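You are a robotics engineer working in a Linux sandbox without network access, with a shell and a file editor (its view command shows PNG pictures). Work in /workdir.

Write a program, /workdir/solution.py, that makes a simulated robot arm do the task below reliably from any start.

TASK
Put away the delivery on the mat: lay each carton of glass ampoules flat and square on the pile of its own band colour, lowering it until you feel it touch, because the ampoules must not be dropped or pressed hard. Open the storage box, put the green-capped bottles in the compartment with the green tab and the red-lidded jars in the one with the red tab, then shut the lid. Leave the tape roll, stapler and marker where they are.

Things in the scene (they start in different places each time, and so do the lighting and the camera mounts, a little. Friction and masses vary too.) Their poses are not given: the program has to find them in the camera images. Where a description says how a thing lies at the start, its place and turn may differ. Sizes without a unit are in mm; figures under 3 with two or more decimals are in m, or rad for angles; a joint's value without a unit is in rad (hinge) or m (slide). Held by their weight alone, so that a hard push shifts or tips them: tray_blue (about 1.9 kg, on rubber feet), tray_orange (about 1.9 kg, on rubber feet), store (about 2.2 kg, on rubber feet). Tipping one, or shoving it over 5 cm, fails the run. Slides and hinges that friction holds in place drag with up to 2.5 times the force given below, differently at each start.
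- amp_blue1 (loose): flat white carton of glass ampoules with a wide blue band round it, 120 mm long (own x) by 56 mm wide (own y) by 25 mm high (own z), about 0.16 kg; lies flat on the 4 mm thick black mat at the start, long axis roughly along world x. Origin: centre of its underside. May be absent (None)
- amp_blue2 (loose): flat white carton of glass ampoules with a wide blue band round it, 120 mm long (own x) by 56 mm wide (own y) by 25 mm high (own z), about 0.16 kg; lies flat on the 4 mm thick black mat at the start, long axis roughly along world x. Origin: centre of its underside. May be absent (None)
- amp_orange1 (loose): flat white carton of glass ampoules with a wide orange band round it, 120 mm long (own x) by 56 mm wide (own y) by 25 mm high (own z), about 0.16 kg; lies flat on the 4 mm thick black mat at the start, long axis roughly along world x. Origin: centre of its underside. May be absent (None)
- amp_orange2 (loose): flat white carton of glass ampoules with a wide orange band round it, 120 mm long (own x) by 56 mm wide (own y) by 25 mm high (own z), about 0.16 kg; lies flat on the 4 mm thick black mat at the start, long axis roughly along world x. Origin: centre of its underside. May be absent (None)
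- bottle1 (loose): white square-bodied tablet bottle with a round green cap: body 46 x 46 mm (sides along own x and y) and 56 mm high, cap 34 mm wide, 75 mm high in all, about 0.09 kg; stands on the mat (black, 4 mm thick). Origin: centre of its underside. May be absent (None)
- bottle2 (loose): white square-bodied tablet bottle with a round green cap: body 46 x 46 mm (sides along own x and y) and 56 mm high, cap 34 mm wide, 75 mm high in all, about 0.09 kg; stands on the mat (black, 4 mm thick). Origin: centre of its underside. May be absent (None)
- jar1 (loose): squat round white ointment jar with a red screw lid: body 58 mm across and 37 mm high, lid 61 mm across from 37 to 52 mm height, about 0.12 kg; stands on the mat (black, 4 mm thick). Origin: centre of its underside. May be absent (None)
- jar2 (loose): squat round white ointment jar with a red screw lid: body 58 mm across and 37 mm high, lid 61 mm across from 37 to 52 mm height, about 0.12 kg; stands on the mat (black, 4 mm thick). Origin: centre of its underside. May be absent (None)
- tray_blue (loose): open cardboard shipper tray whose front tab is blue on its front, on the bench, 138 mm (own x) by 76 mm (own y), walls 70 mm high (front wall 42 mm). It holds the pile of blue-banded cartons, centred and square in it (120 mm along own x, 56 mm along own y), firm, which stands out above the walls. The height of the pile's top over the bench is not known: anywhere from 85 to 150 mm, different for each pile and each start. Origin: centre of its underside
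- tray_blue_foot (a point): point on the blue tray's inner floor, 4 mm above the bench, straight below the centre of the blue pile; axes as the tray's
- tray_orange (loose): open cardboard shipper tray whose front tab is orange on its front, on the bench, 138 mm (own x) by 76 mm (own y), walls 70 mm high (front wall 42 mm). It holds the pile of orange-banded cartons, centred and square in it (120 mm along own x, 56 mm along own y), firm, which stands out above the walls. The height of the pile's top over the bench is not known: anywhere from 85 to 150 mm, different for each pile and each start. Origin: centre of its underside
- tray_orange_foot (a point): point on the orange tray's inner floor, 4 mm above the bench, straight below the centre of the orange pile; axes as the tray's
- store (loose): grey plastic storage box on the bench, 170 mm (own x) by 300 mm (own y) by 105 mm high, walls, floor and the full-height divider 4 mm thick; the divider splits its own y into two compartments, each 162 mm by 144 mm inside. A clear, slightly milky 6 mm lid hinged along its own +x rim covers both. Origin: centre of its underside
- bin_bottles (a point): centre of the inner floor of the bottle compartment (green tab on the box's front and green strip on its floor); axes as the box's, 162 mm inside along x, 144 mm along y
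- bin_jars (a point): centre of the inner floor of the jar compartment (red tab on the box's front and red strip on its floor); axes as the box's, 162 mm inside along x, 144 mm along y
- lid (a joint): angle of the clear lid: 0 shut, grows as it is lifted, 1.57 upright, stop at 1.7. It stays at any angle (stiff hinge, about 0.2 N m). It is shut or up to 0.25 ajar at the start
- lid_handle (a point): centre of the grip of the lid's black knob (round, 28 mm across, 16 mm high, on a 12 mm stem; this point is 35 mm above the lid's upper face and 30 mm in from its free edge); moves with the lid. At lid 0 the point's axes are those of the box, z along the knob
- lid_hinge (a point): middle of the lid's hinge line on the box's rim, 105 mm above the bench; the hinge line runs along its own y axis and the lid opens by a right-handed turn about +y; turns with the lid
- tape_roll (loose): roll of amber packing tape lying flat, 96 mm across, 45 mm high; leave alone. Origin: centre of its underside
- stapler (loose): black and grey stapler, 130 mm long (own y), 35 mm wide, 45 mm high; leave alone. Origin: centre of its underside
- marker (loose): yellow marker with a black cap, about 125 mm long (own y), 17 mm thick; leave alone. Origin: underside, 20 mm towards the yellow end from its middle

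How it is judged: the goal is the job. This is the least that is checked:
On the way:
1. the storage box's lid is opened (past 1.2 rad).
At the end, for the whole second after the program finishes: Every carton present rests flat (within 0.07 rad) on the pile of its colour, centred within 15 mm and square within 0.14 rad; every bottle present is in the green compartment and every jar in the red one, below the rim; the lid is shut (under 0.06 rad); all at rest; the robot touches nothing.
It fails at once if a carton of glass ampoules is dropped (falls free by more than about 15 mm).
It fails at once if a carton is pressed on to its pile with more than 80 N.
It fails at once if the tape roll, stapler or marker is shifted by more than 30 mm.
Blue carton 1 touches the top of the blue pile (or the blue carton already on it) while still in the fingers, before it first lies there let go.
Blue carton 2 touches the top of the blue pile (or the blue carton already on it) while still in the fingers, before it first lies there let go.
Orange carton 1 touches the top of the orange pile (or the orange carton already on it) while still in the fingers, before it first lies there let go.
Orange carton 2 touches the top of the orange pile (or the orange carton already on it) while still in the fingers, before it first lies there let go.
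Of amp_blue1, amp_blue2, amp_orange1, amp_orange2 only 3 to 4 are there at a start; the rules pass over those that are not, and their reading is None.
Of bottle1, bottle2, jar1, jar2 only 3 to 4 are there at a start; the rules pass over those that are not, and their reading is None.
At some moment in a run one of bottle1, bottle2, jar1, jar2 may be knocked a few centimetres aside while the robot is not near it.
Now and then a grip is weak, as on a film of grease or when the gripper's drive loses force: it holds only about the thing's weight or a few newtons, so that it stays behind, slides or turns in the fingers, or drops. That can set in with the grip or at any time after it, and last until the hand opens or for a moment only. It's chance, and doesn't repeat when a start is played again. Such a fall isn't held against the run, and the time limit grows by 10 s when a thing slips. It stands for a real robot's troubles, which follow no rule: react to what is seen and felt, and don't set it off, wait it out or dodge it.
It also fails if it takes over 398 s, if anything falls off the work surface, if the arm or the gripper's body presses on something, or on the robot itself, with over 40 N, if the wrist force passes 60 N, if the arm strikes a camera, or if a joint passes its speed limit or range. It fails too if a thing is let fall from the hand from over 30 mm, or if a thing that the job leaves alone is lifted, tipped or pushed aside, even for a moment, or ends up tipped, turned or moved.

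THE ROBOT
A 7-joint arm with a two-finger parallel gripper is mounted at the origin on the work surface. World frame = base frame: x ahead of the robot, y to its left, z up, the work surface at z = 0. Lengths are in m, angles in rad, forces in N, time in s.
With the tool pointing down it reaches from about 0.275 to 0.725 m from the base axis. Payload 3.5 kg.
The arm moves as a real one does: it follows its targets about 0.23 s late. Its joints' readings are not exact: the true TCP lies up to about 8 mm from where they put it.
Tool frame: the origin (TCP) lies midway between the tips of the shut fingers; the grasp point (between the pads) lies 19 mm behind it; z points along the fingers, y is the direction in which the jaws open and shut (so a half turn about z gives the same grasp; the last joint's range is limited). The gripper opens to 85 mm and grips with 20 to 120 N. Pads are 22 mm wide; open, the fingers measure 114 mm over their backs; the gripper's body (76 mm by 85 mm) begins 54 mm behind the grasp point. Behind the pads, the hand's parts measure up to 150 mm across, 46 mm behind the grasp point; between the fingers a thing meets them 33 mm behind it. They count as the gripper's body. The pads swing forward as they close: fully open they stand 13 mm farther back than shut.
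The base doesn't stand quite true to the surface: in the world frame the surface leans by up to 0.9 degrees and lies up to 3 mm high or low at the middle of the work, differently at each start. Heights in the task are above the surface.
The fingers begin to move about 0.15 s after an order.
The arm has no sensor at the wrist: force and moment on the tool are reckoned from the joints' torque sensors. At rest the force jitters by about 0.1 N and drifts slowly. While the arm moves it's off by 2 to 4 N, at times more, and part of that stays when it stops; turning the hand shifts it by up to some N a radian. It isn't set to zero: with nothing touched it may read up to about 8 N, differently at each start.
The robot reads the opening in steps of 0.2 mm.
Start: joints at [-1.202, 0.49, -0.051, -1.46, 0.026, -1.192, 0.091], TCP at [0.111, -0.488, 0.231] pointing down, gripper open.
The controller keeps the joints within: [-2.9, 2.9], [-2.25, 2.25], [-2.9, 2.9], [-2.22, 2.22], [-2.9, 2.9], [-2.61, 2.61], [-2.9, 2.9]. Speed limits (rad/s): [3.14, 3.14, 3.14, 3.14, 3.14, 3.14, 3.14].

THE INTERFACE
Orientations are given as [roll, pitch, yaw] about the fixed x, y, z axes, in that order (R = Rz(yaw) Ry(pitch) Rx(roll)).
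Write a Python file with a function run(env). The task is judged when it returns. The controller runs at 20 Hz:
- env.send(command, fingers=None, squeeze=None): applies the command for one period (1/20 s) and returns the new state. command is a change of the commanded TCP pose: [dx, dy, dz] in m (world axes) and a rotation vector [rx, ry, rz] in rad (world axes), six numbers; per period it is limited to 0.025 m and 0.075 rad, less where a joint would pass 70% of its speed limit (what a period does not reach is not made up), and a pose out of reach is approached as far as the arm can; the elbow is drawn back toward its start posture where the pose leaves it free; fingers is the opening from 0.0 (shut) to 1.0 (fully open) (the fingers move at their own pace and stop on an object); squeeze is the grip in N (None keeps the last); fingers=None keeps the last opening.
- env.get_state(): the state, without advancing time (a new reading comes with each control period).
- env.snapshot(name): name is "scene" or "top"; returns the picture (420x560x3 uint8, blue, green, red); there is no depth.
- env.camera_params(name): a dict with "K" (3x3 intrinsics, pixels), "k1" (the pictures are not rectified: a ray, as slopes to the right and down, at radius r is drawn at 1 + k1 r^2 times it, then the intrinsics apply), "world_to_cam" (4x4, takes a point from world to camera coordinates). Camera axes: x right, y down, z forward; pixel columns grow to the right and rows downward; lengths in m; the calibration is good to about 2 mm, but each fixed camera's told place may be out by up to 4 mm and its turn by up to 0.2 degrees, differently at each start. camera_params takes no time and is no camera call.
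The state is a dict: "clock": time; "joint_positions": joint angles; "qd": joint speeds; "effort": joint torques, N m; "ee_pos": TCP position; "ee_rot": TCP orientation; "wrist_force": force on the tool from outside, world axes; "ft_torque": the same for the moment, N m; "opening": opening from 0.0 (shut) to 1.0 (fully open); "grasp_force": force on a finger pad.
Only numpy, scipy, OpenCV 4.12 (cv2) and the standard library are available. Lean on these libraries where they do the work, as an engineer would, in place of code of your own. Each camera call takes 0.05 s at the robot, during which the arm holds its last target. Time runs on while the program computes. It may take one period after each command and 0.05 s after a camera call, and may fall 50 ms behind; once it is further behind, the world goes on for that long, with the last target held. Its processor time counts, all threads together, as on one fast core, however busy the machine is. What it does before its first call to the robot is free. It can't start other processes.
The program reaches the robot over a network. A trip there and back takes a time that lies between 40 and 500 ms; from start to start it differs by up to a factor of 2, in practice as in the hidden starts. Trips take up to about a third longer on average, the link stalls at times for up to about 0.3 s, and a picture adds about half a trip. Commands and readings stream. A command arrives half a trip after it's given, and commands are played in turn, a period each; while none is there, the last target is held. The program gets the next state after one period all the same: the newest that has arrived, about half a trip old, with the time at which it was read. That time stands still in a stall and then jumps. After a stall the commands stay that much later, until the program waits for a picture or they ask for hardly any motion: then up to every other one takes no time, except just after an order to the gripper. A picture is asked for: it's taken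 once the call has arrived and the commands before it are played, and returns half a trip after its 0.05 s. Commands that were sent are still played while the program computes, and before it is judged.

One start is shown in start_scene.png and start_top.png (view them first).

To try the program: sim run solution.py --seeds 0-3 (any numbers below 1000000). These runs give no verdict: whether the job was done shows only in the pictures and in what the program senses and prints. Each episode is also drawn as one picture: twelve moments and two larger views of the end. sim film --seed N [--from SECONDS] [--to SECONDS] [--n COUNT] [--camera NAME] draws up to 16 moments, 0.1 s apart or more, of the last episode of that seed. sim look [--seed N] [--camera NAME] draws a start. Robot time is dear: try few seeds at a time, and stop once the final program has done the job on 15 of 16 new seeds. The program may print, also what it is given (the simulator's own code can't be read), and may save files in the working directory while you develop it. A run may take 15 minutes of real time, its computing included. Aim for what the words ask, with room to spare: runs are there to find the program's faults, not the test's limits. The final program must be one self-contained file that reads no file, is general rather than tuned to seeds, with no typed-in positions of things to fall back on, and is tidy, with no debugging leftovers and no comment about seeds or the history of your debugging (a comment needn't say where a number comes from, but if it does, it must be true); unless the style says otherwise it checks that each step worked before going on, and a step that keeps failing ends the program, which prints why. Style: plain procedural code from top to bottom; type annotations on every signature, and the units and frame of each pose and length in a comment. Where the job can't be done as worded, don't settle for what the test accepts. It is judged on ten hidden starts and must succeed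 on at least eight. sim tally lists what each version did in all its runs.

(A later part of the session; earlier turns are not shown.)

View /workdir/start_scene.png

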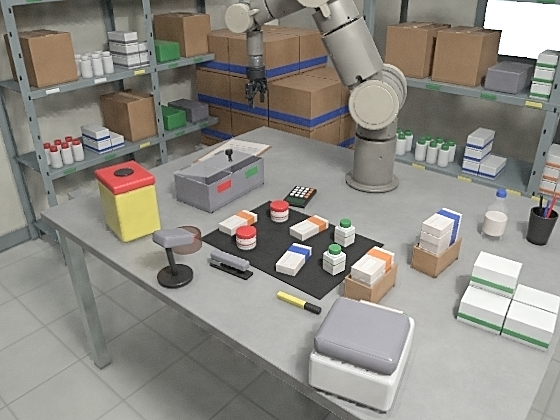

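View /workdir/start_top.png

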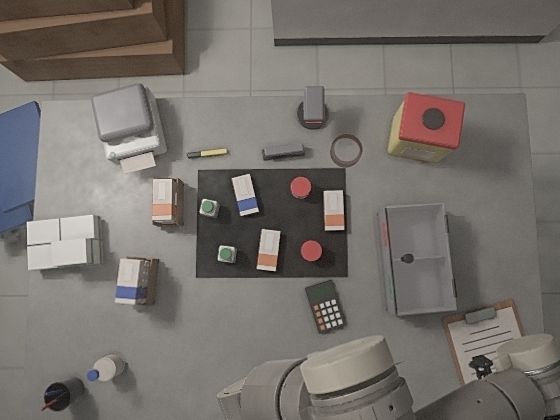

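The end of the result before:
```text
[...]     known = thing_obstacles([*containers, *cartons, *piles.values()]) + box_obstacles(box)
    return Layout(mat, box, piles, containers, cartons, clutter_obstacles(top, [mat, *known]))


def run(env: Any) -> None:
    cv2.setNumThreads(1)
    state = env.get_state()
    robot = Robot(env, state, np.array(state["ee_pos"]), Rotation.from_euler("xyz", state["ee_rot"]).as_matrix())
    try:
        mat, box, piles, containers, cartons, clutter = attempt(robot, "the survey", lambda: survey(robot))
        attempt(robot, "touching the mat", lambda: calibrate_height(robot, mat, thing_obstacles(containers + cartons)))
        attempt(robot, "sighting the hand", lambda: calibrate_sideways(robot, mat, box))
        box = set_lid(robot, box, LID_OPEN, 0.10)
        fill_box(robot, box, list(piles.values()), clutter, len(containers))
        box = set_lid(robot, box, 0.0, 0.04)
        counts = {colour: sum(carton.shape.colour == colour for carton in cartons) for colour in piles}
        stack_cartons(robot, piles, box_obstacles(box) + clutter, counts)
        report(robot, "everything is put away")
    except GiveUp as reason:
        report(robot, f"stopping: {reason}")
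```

```bash
cd /workdir && sed -n 1,600p solution.py
```

```bash
cd /workdir && sed -n 600,1200p solution.py
```

```bash
cd /workdir && cat ed.py; sim tally | tail -40
```

```text
"""Put away the delivery: bottles and jars into the storage box, cartons on to their piles.

Units are m, rad, N and s throughout; picture coordinates are in pixels. Frames:
  arm    what the robot reports and is commanded in (the task's world frame, as the joints read it)
  bench  the world as the top camera sees it, levelled so that z = 0 is the work surface
  own    fixed to a thing, origin at the centre of its underside
  tool   origin at the TCP, z along the fingers, y along the jaws
Positions and rotations are in the bench frame unless a comment says otherwise.
"""

import itertools
from dataclasses import dataclass, field
from typing import Any, Callable, NamedTuple, Sequence

import cv2
import numpy as np
from scipy.ndimage import maximum_filter
from scipy.optimize import least_squares
from scipy.spatial.transform import Rotation

Array = np.ndarray
Pose = tuple[Array, Array]  # position (m) and rotation matrix

PERIOD = 0.05  # s
UP = np.array([0.0, 0.0, 1.0])
FULL_OPENING = 0.085  # m
SQUEEZE = 20.0  # N; light, so that a held thing slides in the pads before it is pressed hard
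TRAVEL_HEIGHT = 0.32  # m, TCP over the bench; clears the open lid
EASY_REACH = 0.66  # m from the base axis; farther out the tool leans to bring the wrist in
FAR_REACH = 0.705  # m; the same where a lean would cost room in the box
WRIST_TO_TCP = 0.36  # m
SHOW_TILT = 0.52  # rad from straight down at which the top camera sees the fingertips past the wrist
BUMP = 34.0  # N on the tool that means it has run into something
TRIES = 5

MAT_THICKNESS = 0.004  # m
CARTON_HEIGHT = 0.025  # m
CLUTTER_HEIGHT = 0.045  # m, of the tallest things that are to be left alone
RIM = 0.105  # m over the bench
BOX_FLOOR = 0.004  # m over the bench
HINGE = np.array([0.085, 0.0, RIM])  # m, box's own frame
KNOB = np.array([-0.140, 0.0, 0.041])  # m from the hinge, in the lid's axes
LID_OPEN = 1.62  # rad

# Weights on (Y, Cr, Cb) that give a positive step from outside to inside an outline.
BRIGHT = (1.0, 0.0, 0.0)
DARK = (-1.0, 0.0, 0.0)
TINT = {"blue": (0.0, -0.9, 2.8), "orange": (0.0, 2.55, -1.62), "red": (0.0, 2.9, -0.9), "green": (0.0, -3.8, -1.6)}
GOOD_MATCH = 0.35  # least score, out of 1, at which an outline counts as a thing
FAINT_MATCH = 0.18  # the same for what is known to be there, but may be washed out by glare


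class Trouble(Exception):
    """A step did not work; it can be tried again."""


class Slipped(Trouble):
    """The held thing has left the fingers."""


class GiveUp(Exception):
    """The job cannot go on."""


class View(NamedTuple):
    name: str
    image: Array  # Y, Cr, Cb, white-balanced
    K: Array  # pixels
    k1: float
    pose: Array  # 4x4, bench to camera, m


class Part(NamedTuple):
    """A convex solid or face whose outline shows in a picture."""
    corners: Array  # m
    shade: tuple[float, float, float] | None  # None: a grey edge of either sign


class Outline(NamedTuple):
    """Sample points on outlines, each a share of the way from one corner to the next."""
    first: Array
    second: Array
    share: Array
    normal: Array  # outward, in the picture
    shade: Array  # three weights and an either-sign flag


class Shape(NamedTuple):
    """One way for a kind of thing to rest, and how to grip it then. Lengths in m, own frame."""
    name: str
    colour: str
    parts: list[Part]  # the coloured part comes first
    yaws: Array  # turns about z worth trying, rad
    width: float  # between the pads
    tips: float  # height of the fingertips when gripping
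    jaw_step: float  # rad; the jaws close along own y, or turned from it by a multiple of this


class Thing(NamedTuple):
    shape: Shape
    pos: Array  # m, centre of the underside
    yaw: float  # rad
    score: float  # how well its outline shows in the top picture


class Box(NamedTuple):
    pos: Array  # m, centre of the underside
    yaw: float  # rad
    lid: float  # rad
    red_side: int  # sign of own y at the red compartment


class Obstacle(NamedTuple):
    footprint: Array  # m, convex polygon in x, y
    top: float  # m over the bench


class Grasp(NamedTuple):
    pose: Pose  # of the tool
    yaw: float  # rad, of the tool's x
    opening: float  # m, while coming down
    room: float  # m, smallest gap from the hand to anything else


class Layout(NamedTuple):
    mat: Obstacle
    box: Box
    piles: dict[str, Thing]  # by band colour
    containers: list[Thing]  # the bottles and jars
    cartons: list[Thing]
    clutter: list[Obstacle]


@dataclass
class Robot:
    env: Any
    state: dict
    pos: Array  # m, commanded TCP, arm frame
    rot: Array  # commanded tool rotation, arm frame
    level: Array = field(default_factory=lambda: np.eye(3))  # turns bench axes into arm axes
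    to_arm: Array = field(default_factory=lambda: np.eye(4))  # affine, bench to arm, m
    cameras: dict = field(default_factory=dict)  # name: 4x4, bench to camera, m
    holding: float = 0.0  # m, width of the thing in the fingers; 0 if there is none


# ---------------------------------------------------------------- geometry

def turn(axis: str, angle: float) -> Array:
    return cv2.Rodrigues(np.eye(3)["xyz".index(axis)] * float(angle))[0]


def wrap(angle: float, period: float) -> float:
    """The equivalent of an angle (rad) that lies nearest to zero."""
    return (angle + period / 2) % period - period / 2


def block(xs: Sequence[float], ys: Sequence[float], zs: Sequence[float]) -> Array:
    """Corners (m) of a cuboid, or of a rectangle if one list has a single value."""
    return np.array(list(itertools.product(xs, ys, zs)), float)


def drum(radius: float, zs: Sequence[float]) -> Array:
    """Corners (m) of a cylinder about z."""
    angles = np.linspace(0, 2 * np.pi, 20, endpoint=False)
    return np.array([(radius * np.cos(a), radius * np.sin(a), z) for a in angles for z in zs])


def placed(parts: Sequence[Part], rot: Array, pos: Sequence[float]) -> list[Part]:
    return [Part(part.corners @ rot.T + pos, part.shade) for part in parts]


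def parts_of(thing: Thing) -> list[Part]:
    return placed(thing.shape.parts, turn("z", thing.yaw), thing.pos)


def pointing_down(yaw: float, lean: float = 0.0) -> Array:
    """Tool rotation with its x along yaw; lean (rad) tips it about the jaw axis, fingers forward."""
    return turn("z", yaw) @ turn("y", -lean) @ turn("x", np.pi)


# ---------------------------------------------------------------- models of the things (m, own frames)

def carton_parts(colour: str, zs: Sequence[float]) -> list[Part]:
    return [Part(block((-0.045, -0.015), (-0.028, 0.028), zs), TINT[colour]),
            Part(block((-0.060, 0.060), (-0.028, 0.028), zs), BRIGHT)]


ANY_YAW = np.arange(0, 2 * np.pi, np.pi / 20)
BOTTLE_PARTS = [Part(drum(0.017, (0.062, 0.075)), TINT["green"]),
                Part(np.vstack([block((-0.023, 0.023), (-0.023, 0.023), (0, 0.052)), drum(0.017, (0.061,))]), BRIGHT)]
JAR_PARTS = [Part(drum(0.0305, (0.037, 0.052)), TINT["red"]), Part(drum(0.029, (0, 0.037)), BRIGHT)]
BOTTLES = [
    Shape("bottle", "green", BOTTLE_PARTS, ANY_YAW[:10], 0.034, 0.060, np.pi / 12),
    Shape("lying bottle", "green", placed(BOTTLE_PARTS, turn("y", np.pi / 2), (-0.0375, 0, 0.023)),
          ANY_YAW, 0.046, 0.032, np.pi),
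]
JARS = [
    Shape("jar", "red", JAR_PARTS[:1], ANY_YAW[:1], 0.061, 0.038, np.pi / 12),
    Shape("lying jar", "red", placed(JAR_PARTS, turn("x", np.pi / 2), (0, 0.026, 0.030)), ANY_YAW, 0.052, 0.034, np.pi),
]
CARTONS = {colour: Shape("carton", colour, carton_parts(colour, (0, CARTON_HEIGHT)), ANY_YAW, 0.056, 0.007, np.pi)
           for colour in ("blue", "orange")}
# Of a pile only the top face is modelled; as a Thing, its position is the centre of that face.
PILES = {colour: Shape("pile", colour, carton_parts(colour, (0,)), ANY_YAW, 0.056, 0.0, np.pi) for colour in CARTONS}


def knob_parts(box: Box) -> list[Part]:
    own = placed([Part(drum(0.014, (-0.008, 0.008)) + KNOB, DARK)], turn("y", box.lid), HINGE)
    return placed(own, turn("z", box.yaw), box.pos)


def box_parts(box: Box, view: View) -> list[Part]:
    """The edges of the box that a camera sees, without the lid."""
    if view.name == "top":
        own = [Part(block((-0.085, 0.085), (-0.150, 0.150), (RIM,)), None)]
    else:
        eye = turn("z", -box.yaw) @ (np.linalg.inv(view.pose)[:3, 3] - box.pos)
        own = [Part(block((-0.085,), (-0.150, 0.150), (0, RIM)), None),
               Part(block((-0.085, 0.085), (0.150 * np.sign(eye[1]),), (0, RIM)), None)]
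        for colour, side in (("red", box.red_side), ("green", -box.red_side)):
            own.append(Part(block((-0.086,), (0.040 * side, 0.110 * side), (0.060, 0.090)), TINT[colour]))
    return placed(own, turn("z", box.yaw), box.pos)


# ---------------------------------------------------------------- fitting outlines to pictures

def take_view(robot: Robot, name: str) -> View:
    image = cv2.cvtColor(robot.env.snapshot(name), cv2.COLOR_BGR2YCrCb).astype(np.float32) - np.float32([0, 128, 128])
    image[..., 1:] -= image[..., :1] * np.median(image[..., 1:] / (image[..., :1] + 1), axis=(0, 1))
    told = robot.env.camera_params(name)
    return View(name, cv2.GaussianBlur(image, (0, 0), 0.6), np.asarray(told["K"]), told["k1"],
                robot.cameras.get(name, np.asarray(told["world_to_cam"])))


def project(view: View, points: Array) -> Array:
    """Pixels of points (m)."""
    local = points @ view.pose[:3, :3].T + view.pose[:3, 3]
    slope = local[..., :2] / local[..., 2:]
    slope = slope * (1 + view.k1 * np.sum(slope**2, axis=-1, keepdims=True))
    return slope * np.diag(view.K)[:2] + view.K[:2, 2]


def unproject(view: View, pixel: Array, z: float) -> Array:
    """The point (m) at height z that shows at a pixel."""
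    slope = cv2.undistortPoints(np.float64(pixel).reshape(1, 1, 2), view.K, np.array([view.k1, 0, 0, 0]))
    camera = np.linalg.inv(view.pose)
    ray = camera[:3, :3] @ np.append(slope, 1.0)
    return camera[:3, 3] + ray * (z - camera[2, 3]) / ray[2]


def outline(view: View, parts: Sequence[Part]) -> Outline:
    pieces, offset = [], 0
    for part in parts:
        pixels = project(view, part.corners)
        start = cv2.convexHull(pixels.astype(np.float32), returnPoints=False).ravel()
        end = np.roll(start, -1)
        sides = pixels[end] - pixels[start]
        lengths = np.linalg.norm(sides, axis=1)
        run_up = np.cumsum(lengths)
        at = np.arange(0.7, run_up[-1], max(1.5, run_up[-1] / 120))
        i = np.searchsorted(run_up, at)
        pieces.append((offset + start[i], offset + end[i], 1 - (run_up[i] - at) / lengths[i],
                       sides[i][:, ::-1] * (1, -1) / lengths[i, None],
                       np.tile((*(part.shade or BRIGHT), part.shade is None), (len(i), 1))))
        offset += len(pixels)
    return Outline(*map(np.concatenate, zip(*pieces)))


def outline_pixels(view: View, parts: Sequence[Part], line: Outline) -> Array:
    corners = np.concatenate([part.corners for part in parts])
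    return project(view, corners[line.first] + line.share[:, None] * (corners[line.second] - corners[line.first]))


def contrast(view: View, line: Outline, pixels: Array) -> Array:
    """The step in shade across the outline, for each row of trial pixels."""
    inner, outer = (cv2.remap(view.image, (pixels + side * line.normal).astype(np.float32), None, cv2.INTER_LINEAR,
                              borderMode=cv2.BORDER_REPLICATE) for side in (-0.8, 0.8))
    steps = np.einsum("ijk,jk->ij", inner - outer, line.shade[:, :3])
    return np.where(line.shade[:, 3] > 0, np.abs(steps), steps)


def match(view: View, parts: Sequence[Part], reach: int = 0) -> tuple[float, Array]:
    """How well the outlines show (at most 1) at the best shift within reach (pixels), and that shift."""
    line = outline(view, parts)
    shifts = np.mgrid[-reach:reach + 1, -reach:reach + 1].reshape(2, -1).T
    steps = contrast(view, line, outline_pixels(view, parts, line) + shifts[:, None])
    scores = np.mean(steps / (np.abs(steps) + 20), axis=1)
    return float(scores.max()), shifts[scores.argmax()]


def refine(model: Callable[[Array, View], list[Part]], guess: Sequence[float], spread: Sequence[float],
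           views: Sequence[View], reaches: Sequence[float] = (2.5, 1.5, 1.5)) -> Array:
    """Adjust a model's parameters, each known to about its spread, until its outlines lie on edges."""
    guess, spread = np.array(guess, float), np.array(spread, float)
    change = np.zeros(len(guess))
    for reach in reaches:
        along = np.arange(-reach - 0.25, reach + 0.3, 0.25)  # pixels
        edges = []
        for view in views:
            parts = model(guess + change * spread, view)
            line = outline(view, parts)
            pixels = outline_pixels(view, parts, line)
            steps = contrast(view, line, pixels + along[:, None, None] * line.normal)
            peak = steps.argmax(axis=0)
            trust = np.clip((steps.max(axis=0) - 4) / 16, 0, 1) * (peak > 0) * (peak < len(along) - 1)
            edges.append((view, line, pixels + along[peak, None] * line.normal, np.sqrt(trust)))

        def misfit(trial: Array) -> Array:
            gaps = [weight * np.sum((outline_pixels(v, model(guess + trial * spread, v), l) - seen) * l.normal, axis=1)
                    for v, l, seen, weight in edges]
            return np.concatenate(gaps + [0.3 * trial])

        change = least_squares(misfit, change, loss="cauchy", f_scale=0.5, max_nfev=6).x
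    return guess + change * spread


def colour_spots(view: View, colour: str, z: float) -> list[Array]:
    """Pixels where a colour peaks and that, taken to be at height z (m), lie in the arm's field of work."""
    hue = np.array(TINT[colour][1:]) / np.linalg.norm(TINT[colour])
    strength = view.image[..., 1:] @ hue - 2 * np.abs(view.image[..., 1:] @ (hue[1], -hue[0]))
    strength = cv2.GaussianBlur(np.maximum(strength, 0), (0, 0), 2.5)
    peaks = np.argwhere((strength > 3) & (strength == maximum_filter(strength, 11)))[:, ::-1]
    points = [unproject(view, peak, z) for peak in peaks]
    return [peak for peak, p in zip(peaks, points) if p[0] > 0.15 and 0.25 < np.hypot(*p[:2]) < 0.82]


def shows_colour(view: View, thing: Thing) -> bool:
    """Whether the middle of a thing's coloured part has the hue that it should."""
    corners = parts_of(thing)[0].corners
    pixels = project(view, 0.35 * corners + 0.65 * corners.mean(axis=0)).astype(np.float32)
    chroma = np.median(cv2.remap(view.image, pixels[None], None, cv2.INTER_LINEAR)[0, :, 1:], axis=0)
    off_hue = np.angle(complex(*chroma) / complex(*TINT[thing.shape.colour][1:]))  # rad
    return np.linalg.norm(chroma) > 11 and abs(off_hue) < (0.15 if thing.shape.colour in ("red", "orange") else 0.35)


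# ---------------------------------------------------------------- finding things

def dark_rectangles(top: View) -> list[tuple[float, ...]]:
    """Guesses at the mat from the large dark patches: centre x, y (m), yaw (rad), length and width (m)."""
    light, guesses = top.image[..., 0], []
    for share in (0.45, 0.6, 0.75):
        dark = cv2.morphologyEx((light < share * np.median(light)).astype(np.uint8), cv2.MORPH_OPEN, np.ones((2, 2)))
        cv2.drawContours(dark, cv2.findContours(dark, cv2.RETR_EXTERNAL, cv2.CHAIN_APPROX_SIMPLE)[0], -1, 1, cv2.FILLED)
        for size in (3, 17):  # pixels; the larger cuts off shadows and neighbours
            patches = cv2.morphologyEx(dark, cv2.MORPH_OPEN, np.ones((size, size)))
            for blob in cv2.findContours(patches, cv2.RETR_EXTERNAL, cv2.CHAIN_APPROX_SIMPLE)[0]:
                hull = np.float32([unproject(top, pixel, MAT_THICKNESS)[:2] for pixel in cv2.convexHull(blob)[:, 0]])
                centre, sides, degrees = cv2.minAreaRect(hull)
                if min(sides) > 0.2 and centre[0] > 0.25 and np.hypot(*centre) < 0.75:
                    guesses.append((*centre, np.radians(degrees), *sides))
    return guesses


def find_bench(robot: Robot, top: View, scene: View) -> Obstacle:
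    """Set up the bench frame from the mat's outline in both pictures, and return the mat."""
    def model(x: Array, view: View) -> list[Part]:
        # x: centre x, y (m), yaw, length, width (m), lean about x and y, the scene camera's error across its view (m)
        slab = Part(block((-x[3] / 2, x[3] / 2), (-x[4] / 2, x[4] / 2), (0, MAT_THICKNESS)), DARK)
        error = x[7:] @ view.pose[:2, :3] * (view.name == "scene")
        return placed([slab], turn("x", x[5]) @ turn("y", x[6]) @ turn("z", x[2]), np.append(x[:2], 0) + error)

    fits = [refine(model, [*guess, 0, 0, 0, 0], [0.01] * 9, [top, scene], (6, 3, 1.5, 1.5)) for guess in dark_rectangles(top)]
    scores = [np.mean([match(view, model(x, view))[0] for view in (top, scene)]) for x in fits]
    if max(scores, default=0.0) < GOOD_MATCH:
        raise Trouble("the mat is not to be seen")
    x = fits[int(np.argmax(scores))]
    centre = np.append(x[:2], 0)
    robot.level = turn("x", x[5]) @ turn("y", x[6])
    robot.to_arm[:3] = np.column_stack([robot.level, centre - robot.level @ centre])
    scene_pose = scene.pose.copy()
    scene_pose[:2, 3] += x[7:]
    robot.cameras = {"top": top.pose @ robot.to_arm, "scene": scene_pose @ robot.to_arm}
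    return Obstacle(cv2.boxPoints((x[:2], x[3:5], np.degrees(x[2]))), MAT_THICKNESS)


def fit_thing(thing: Thing, views: Sequence[View]) -> Thing:
    """Refine a thing's place and turn; with two views its height too."""
    def model(x: Array, view: View) -> list[Part]:
        return placed(thing.shape.parts, turn("z", x[3]), x[:3])

    x = refine(model, [*thing.pos, thing.yaw], [0.01, 0.01, 0.01 * (len(views) - 1), 0.1], views)
    return Thing(thing.shape, x[:3], x[3], match(views[0], model(x, views[0]))[0])


def find_things(top: View, shapes: Sequence[Shape], z: float, least: float = GOOD_MATCH) -> list[Thing]:
    """The things of one colour, taken to rest at height z (m), whose every part scores at least as given; best first."""
    found = []
    for pixel in colour_spots(top, shapes[0].colour, z + 0.03):
        trials = []
        for shape in shapes:
            mark = shape.parts[0].corners.mean(axis=0)
            for yaw in shape.yaws:
                rot = turn("z", yaw)
                score, shift = match(top, placed(shape.parts, rot, unproject(top, pixel, z + mark[2]) - rot @ mark), 6)
                trials.append(Thing(shape, unproject(top, pixel + shift, z + mark[2]) - rot @ mark, yaw, score))
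        best = max(trials, key=lambda thing: thing.score)
        if best.score > 0.8 * GOOD_MATCH and shows_colour(top, best):
            found.append(fit_thing(best, [top]))
    things: list[Thing] = []
    for thing in sorted(found, key=lambda thing: -thing.score):
        whole = all(match(top, [part])[0] > least for part in parts_of(thing))
        if whole and all(np.linalg.norm(thing.pos - other.pos) > 0.035 for other in things):
            things.append(thing)
    return things


def find_height(thing: Thing, top: View, scene: View, heights: Array) -> tuple[Thing, float]:
    """Slide a thing along the top camera's ray to the height (m) where the scene camera sees it best."""
    pixel = project(top, thing.pos)
    trials = [thing._replace(pos=unproject(top, pixel, z)) for z in heights]
    scores = [match(scene, parts_of(trial), 1)[0] for trial in trials]
    return fit_thing(trials[int(np.argmax(scores))], [top, scene]), max(scores)


def on_its_support(thing: Thing, top: View, scene: View) -> Thing:
    """Raise a thing if the scene camera clearly shows that it has come to rest on, or half on, a carton."""
    pixel = project(top, thing.pos)
    trials = [thing._replace(pos=unproject(top, pixel, thing.pos[2] + share * CARTON_HEIGHT)) for share in (0, 0.5, 1)]
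    scores = [match(scene, parts_of(trial)[:1], 1)[0] for trial in trials]
    return trials[int(np.argmax(scores))] if max(scores) > max(0.45, scores[0] + 0.2) else thing


def find_pile(colour: str, top: View, scene: View, mat: Obstacle) -> Thing:
    for face in find_things(top, [PILES[colour]], 0.12, FAINT_MATCH):
        if distance_to(mat, face.pos) > 0:
            pile, score = find_height(face, top, scene, np.arange(0.075, 0.162, 0.003))
            if score > 0.25:
                return pile
    raise Trouble(f"the {colour} pile is not to be seen")


def fit_box(box: Box, top: View, scene: View) -> Box:
    """Refine the box's place and find its lid's angle from the knob."""
    def with_values(x: Array) -> Box:
        return Box(np.append(x[:2], 0), x[2], x[3], box.red_side)

    def model(x: Array, view: View) -> list[Part]:
        return box_parts(with_values(x), view) + 3 * knob_parts(with_values(x))  # the knob is the crispest mark

    x = refine(lambda x, view: box_parts(with_values(x), view), [*box.pos[:2], box.yaw, 0], [0.01, 0.01, 0.05, 0],
               [top, scene], (5, 2.5, 1.5))
    x[3] = max(np.arange(0, 1.72, 0.02),
               key=lambda lid: sum(match(v, knob_parts(with_values(x)._replace(lid=lid)), 1)[0] for v in (top, scene)))
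    box = with_values(refine(model, x, [0.01, 0.01, 0.05, 0.05], [top, scene]))
    if match(scene, box_parts(box, scene))[0] < 0.25 or max(match(v, knob_parts(box), 1)[0] for v in (top, scene)) < 0.35:
        raise Trouble("the box or its knob is not to be seen")
    return box


def find_box(top: View, scene: View) -> Box:
    """Search for the box round each red spot that could be its tab."""
    trials = []
    for pixel, side, yaw in itertools.product(colour_spots(scene, "red", 0.075), (1, -1), np.arange(-np.pi, np.pi, 0.06)):
        tab = turn("z", yaw) @ (-0.086, 0.075 * side, 0.075)  # m from the box's origin
        box = Box(unproject(scene, pixel, tab[2]) - tab, yaw, 0.0, side)
        if (scene.pose[:3, :3] @ turn("z", yaw))[2, 0] > 0.2:  # the front faces the camera
            score, shift = match(scene, box_parts(box, scene), 2)
            trials.append((score, box._replace(pos=unproject(scene, pixel + shift, tab[2]) - tab)))
    if not trials:
        raise Trouble("the box's red tab is not to be seen")
    return fit_box(max(trials, key=lambda trial: trial[0])[1], top, scene)


def compartment_of(box: Box, pos: Array) -> str | None:
    """The tab colour of the compartment that a position (m) lies in."""
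    own = turn("z", -box.yaw) @ (pos - box.pos)
    if abs(own[0]) > 0.081 or abs(own[1]) > 0.146:
        return None
    return "red" if own[1] * box.red_side > 0 else "green"


def compartment_y(box: Box, colour: str) -> float:
    """Own y (m) of the middle of the compartment with a tab colour."""
    return 0.074 * box.red_side * (1 if colour == "red" else -1)


# ---------------------------------------------------------------- room for the hand

def obstacle(corners: Array) -> Obstacle:
    return Obstacle(cv2.convexHull(corners[:, :2].astype(np.float32))[:, 0], corners[:, 2].max())


def thing_obstacles(things: Sequence[Thing]) -> list[Obstacle]:
    found = [obstacle(part.corners) for thing in things for part in parts_of(thing)]
    tray = block((-0.069, 0.069), (-0.038, 0.038), (0.070,))  # m, own frame
    return found + [obstacle(tray @ turn("z", thing.yaw).T + thing.pos * (1, 1, 0))
                    for thing in things if thing.shape.name == "pile"]


def clutter_obstacles(top: View, known: Sequence[Obstacle]) -> list[Obstacle]:
    """Small dark or coloured things on the bare bench, such as the tape roll and the stapler, all taken as tall."""
    light = top.image[..., 0]
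    odd = (light < 0.65 * cv2.morphologyEx(light, cv2.MORPH_CLOSE, np.ones((25, 25)))).astype(np.uint8)
    odd[np.linalg.norm(top.image[..., 1:], axis=2) > 7] = 1
    for item in known:
        corners = np.array([(*xy, z) for xy in item.footprint for z in (0, item.top)])
        hull = cv2.convexHull(np.int32(np.round(project(top, corners))))
        cv2.fillConvexPoly(odd, hull, 0)
        cv2.polylines(odd, [hull], True, 0, 4)
    blobs = cv2.findContours(odd, cv2.RETR_EXTERNAL, cv2.CHAIN_APPROX_SIMPLE)[0]
    hulls = [cv2.convexHull(blob)[:, 0] for blob in blobs if 7 < min(cv2.minAreaRect(blob)[1]) < 50]  # pixels
    return [Obstacle(np.float32([unproject(top, pixel, CLUTTER_HEIGHT / 2)[:2] for pixel in hull]), CLUTTER_HEIGHT)
            for hull in hulls]


def box_obstacles(box: Box, compartment: str | None = None) -> list[Obstacle]:
    """The box as a solid block or, from inside a compartment, its four walls, the open lid on top of one."""
    if compartment is None:
        solids = [block((-0.085, 0.085), (-0.150, 0.150), (RIM,))]  # m, own frame
    else:
        y = compartment_y(box, compartment)
        solids = [block((-0.3, -0.081), (-0.3, 0.3), (RIM,)), block((0.081, 0.3), (-0.3, 0.3), (RIM + 0.170,)),
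                  block((-0.3, 0.3), (y - 0.3, y - 0.072), (RIM,)), block((-0.3, 0.3), (y + 0.072, y + 0.3), (RIM,))]
    return [obstacle(solid @ turn("z", box.yaw).T + box.pos) for solid in solids]


def distance_to(item: Obstacle, pos: Array) -> float:
    """Level distance (m) from a position to a footprint; negative inside it."""
    return -cv2.pointPolygonTest(item.footprint, (float(pos[0]), float(pos[1])), True)


def gap_between(first: Obstacle, second: Obstacle) -> float:
    """Level gap (m) between two footprints; negative if they overlap."""
    return min(distance_to(a, point) for a, b in ((first, second), (second, first))
               for point in (*b.footprint, b.footprint.mean(axis=0)))


def tip_setback(opening: float) -> float:
    """How far (m) the fingertips stand behind the TCP at an opening (m): they swing on 57.5 mm links."""
    return 0.0572 - np.sqrt(0.0575**2 - (opening / 2 - 0.0057) ** 2)


def hand_room(pose: Pose, opening: float, obstacles: Sequence[Obstacle]) -> float:
    """The smallest gap (m) between the obstacles and the hand, at a tool pose and an opening (m)."""
    pad, back = opening / 2, tip_setback(opening)
    layers = [  # m, tool frame: half width in x, inner and outer y, distance behind the TCP
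        (0.011, pad, pad + 0.008, back),  # fingertips
        (0.014, pad, pad + 0.015, back + 0.030),  # backs of the fingers
        (0.020, 0.0, pad + 0.033, back + 0.045),  # knuckles
        (0.038, 0.0, 0.043, 0.076),  # body
        (0.020, 0.0, 0.066, 0.090),  # drive links
    ]
    points = np.concatenate([block((-x, 0, x), np.outer((-1, 1), np.linspace(inner, outer, 3)).ravel(), (-behind,))
                             for x, inner, outer, behind in layers]) @ pose[1].T + pose[0]
    near = [item for item in obstacles if distance_to(item, pose[0]) < 0.11]
    return min((distance_to(item, point) for item in near for point in points if point[2] < item.top + 0.003), default=0.1)


def lean_for(pos: Array, reach: float = EASY_REACH) -> float:
    """The lean (rad) that keeps the wrist within a reach (m) of the base axis with the TCP at a position (m)."""
    return float(np.clip((np.hypot(*pos[:2]) - reach) / (0.8 * WRIST_TO_TCP), 0, 0.25))


# ---------------------------------------------------------------- moving and feeling

def step(robot: Robot, pos: Array, rot: Array) -> None:
    """Command a pose (m, arm frame) for one period."""
    command = np.concatenate([pos - robot.pos, Rotation.from_matrix(rot @ robot.rot.T).as_rotvec()])
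    robot.state = robot.env.send(command)
    robot.pos, robot.rot = pos, rot
    if opening_of(robot) < robot.holding - 0.012:
        robot.holding = 0.0
        raise Slipped("it slipped out of the fingers")


def hold(robot: Robot, duration: float) -> None:
    for _ in range(round(duration / PERIOD)):
        step(robot, robot.pos, robot.rot)


def opening_of(robot: Robot) -> float:
    """m between the pads."""
    return robot.state["opening"] * FULL_OPENING


def force_of(robot: Robot) -> Array:
    """N on the tool, arm axes, with the sensor's unknown offset."""
    return np.asarray(robot.state["wrist_force"])


def bench_pose(robot: Robot, measured: bool = False) -> Pose:
    """The commanded or the measured tool pose."""
    pos, rot = robot.pos, robot.rot
    if measured:
        pos, rot = robot.state["ee_pos"], Rotation.from_euler("xyz", robot.state["ee_rot"]).as_matrix()
    return np.linalg.solve(robot.to_arm, np.append(pos, 1))[:3], robot.level.T @ rot


def arm_pose(robot: Robot, pose: Pose) -> Pose:
    return robot.to_arm[:3] @ np.append(pose[0], 1), robot.level @ pose[1]


def follow(robot: Robot, path: Sequence[Pose]) -> None:
    """Play poses (m, arm frame), one per period; after a bump, go back a little."""
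    for count, pose in enumerate(path):
        step(robot, *pose)
        if count > 10 and np.linalg.norm(force_of(robot)) > BUMP:  # earlier readings date from before this path
            for earlier in path[max(count - 16, 0):count][::-1]:
                step(robot, *earlier)
            raise Trouble("the hand ran into something")
```

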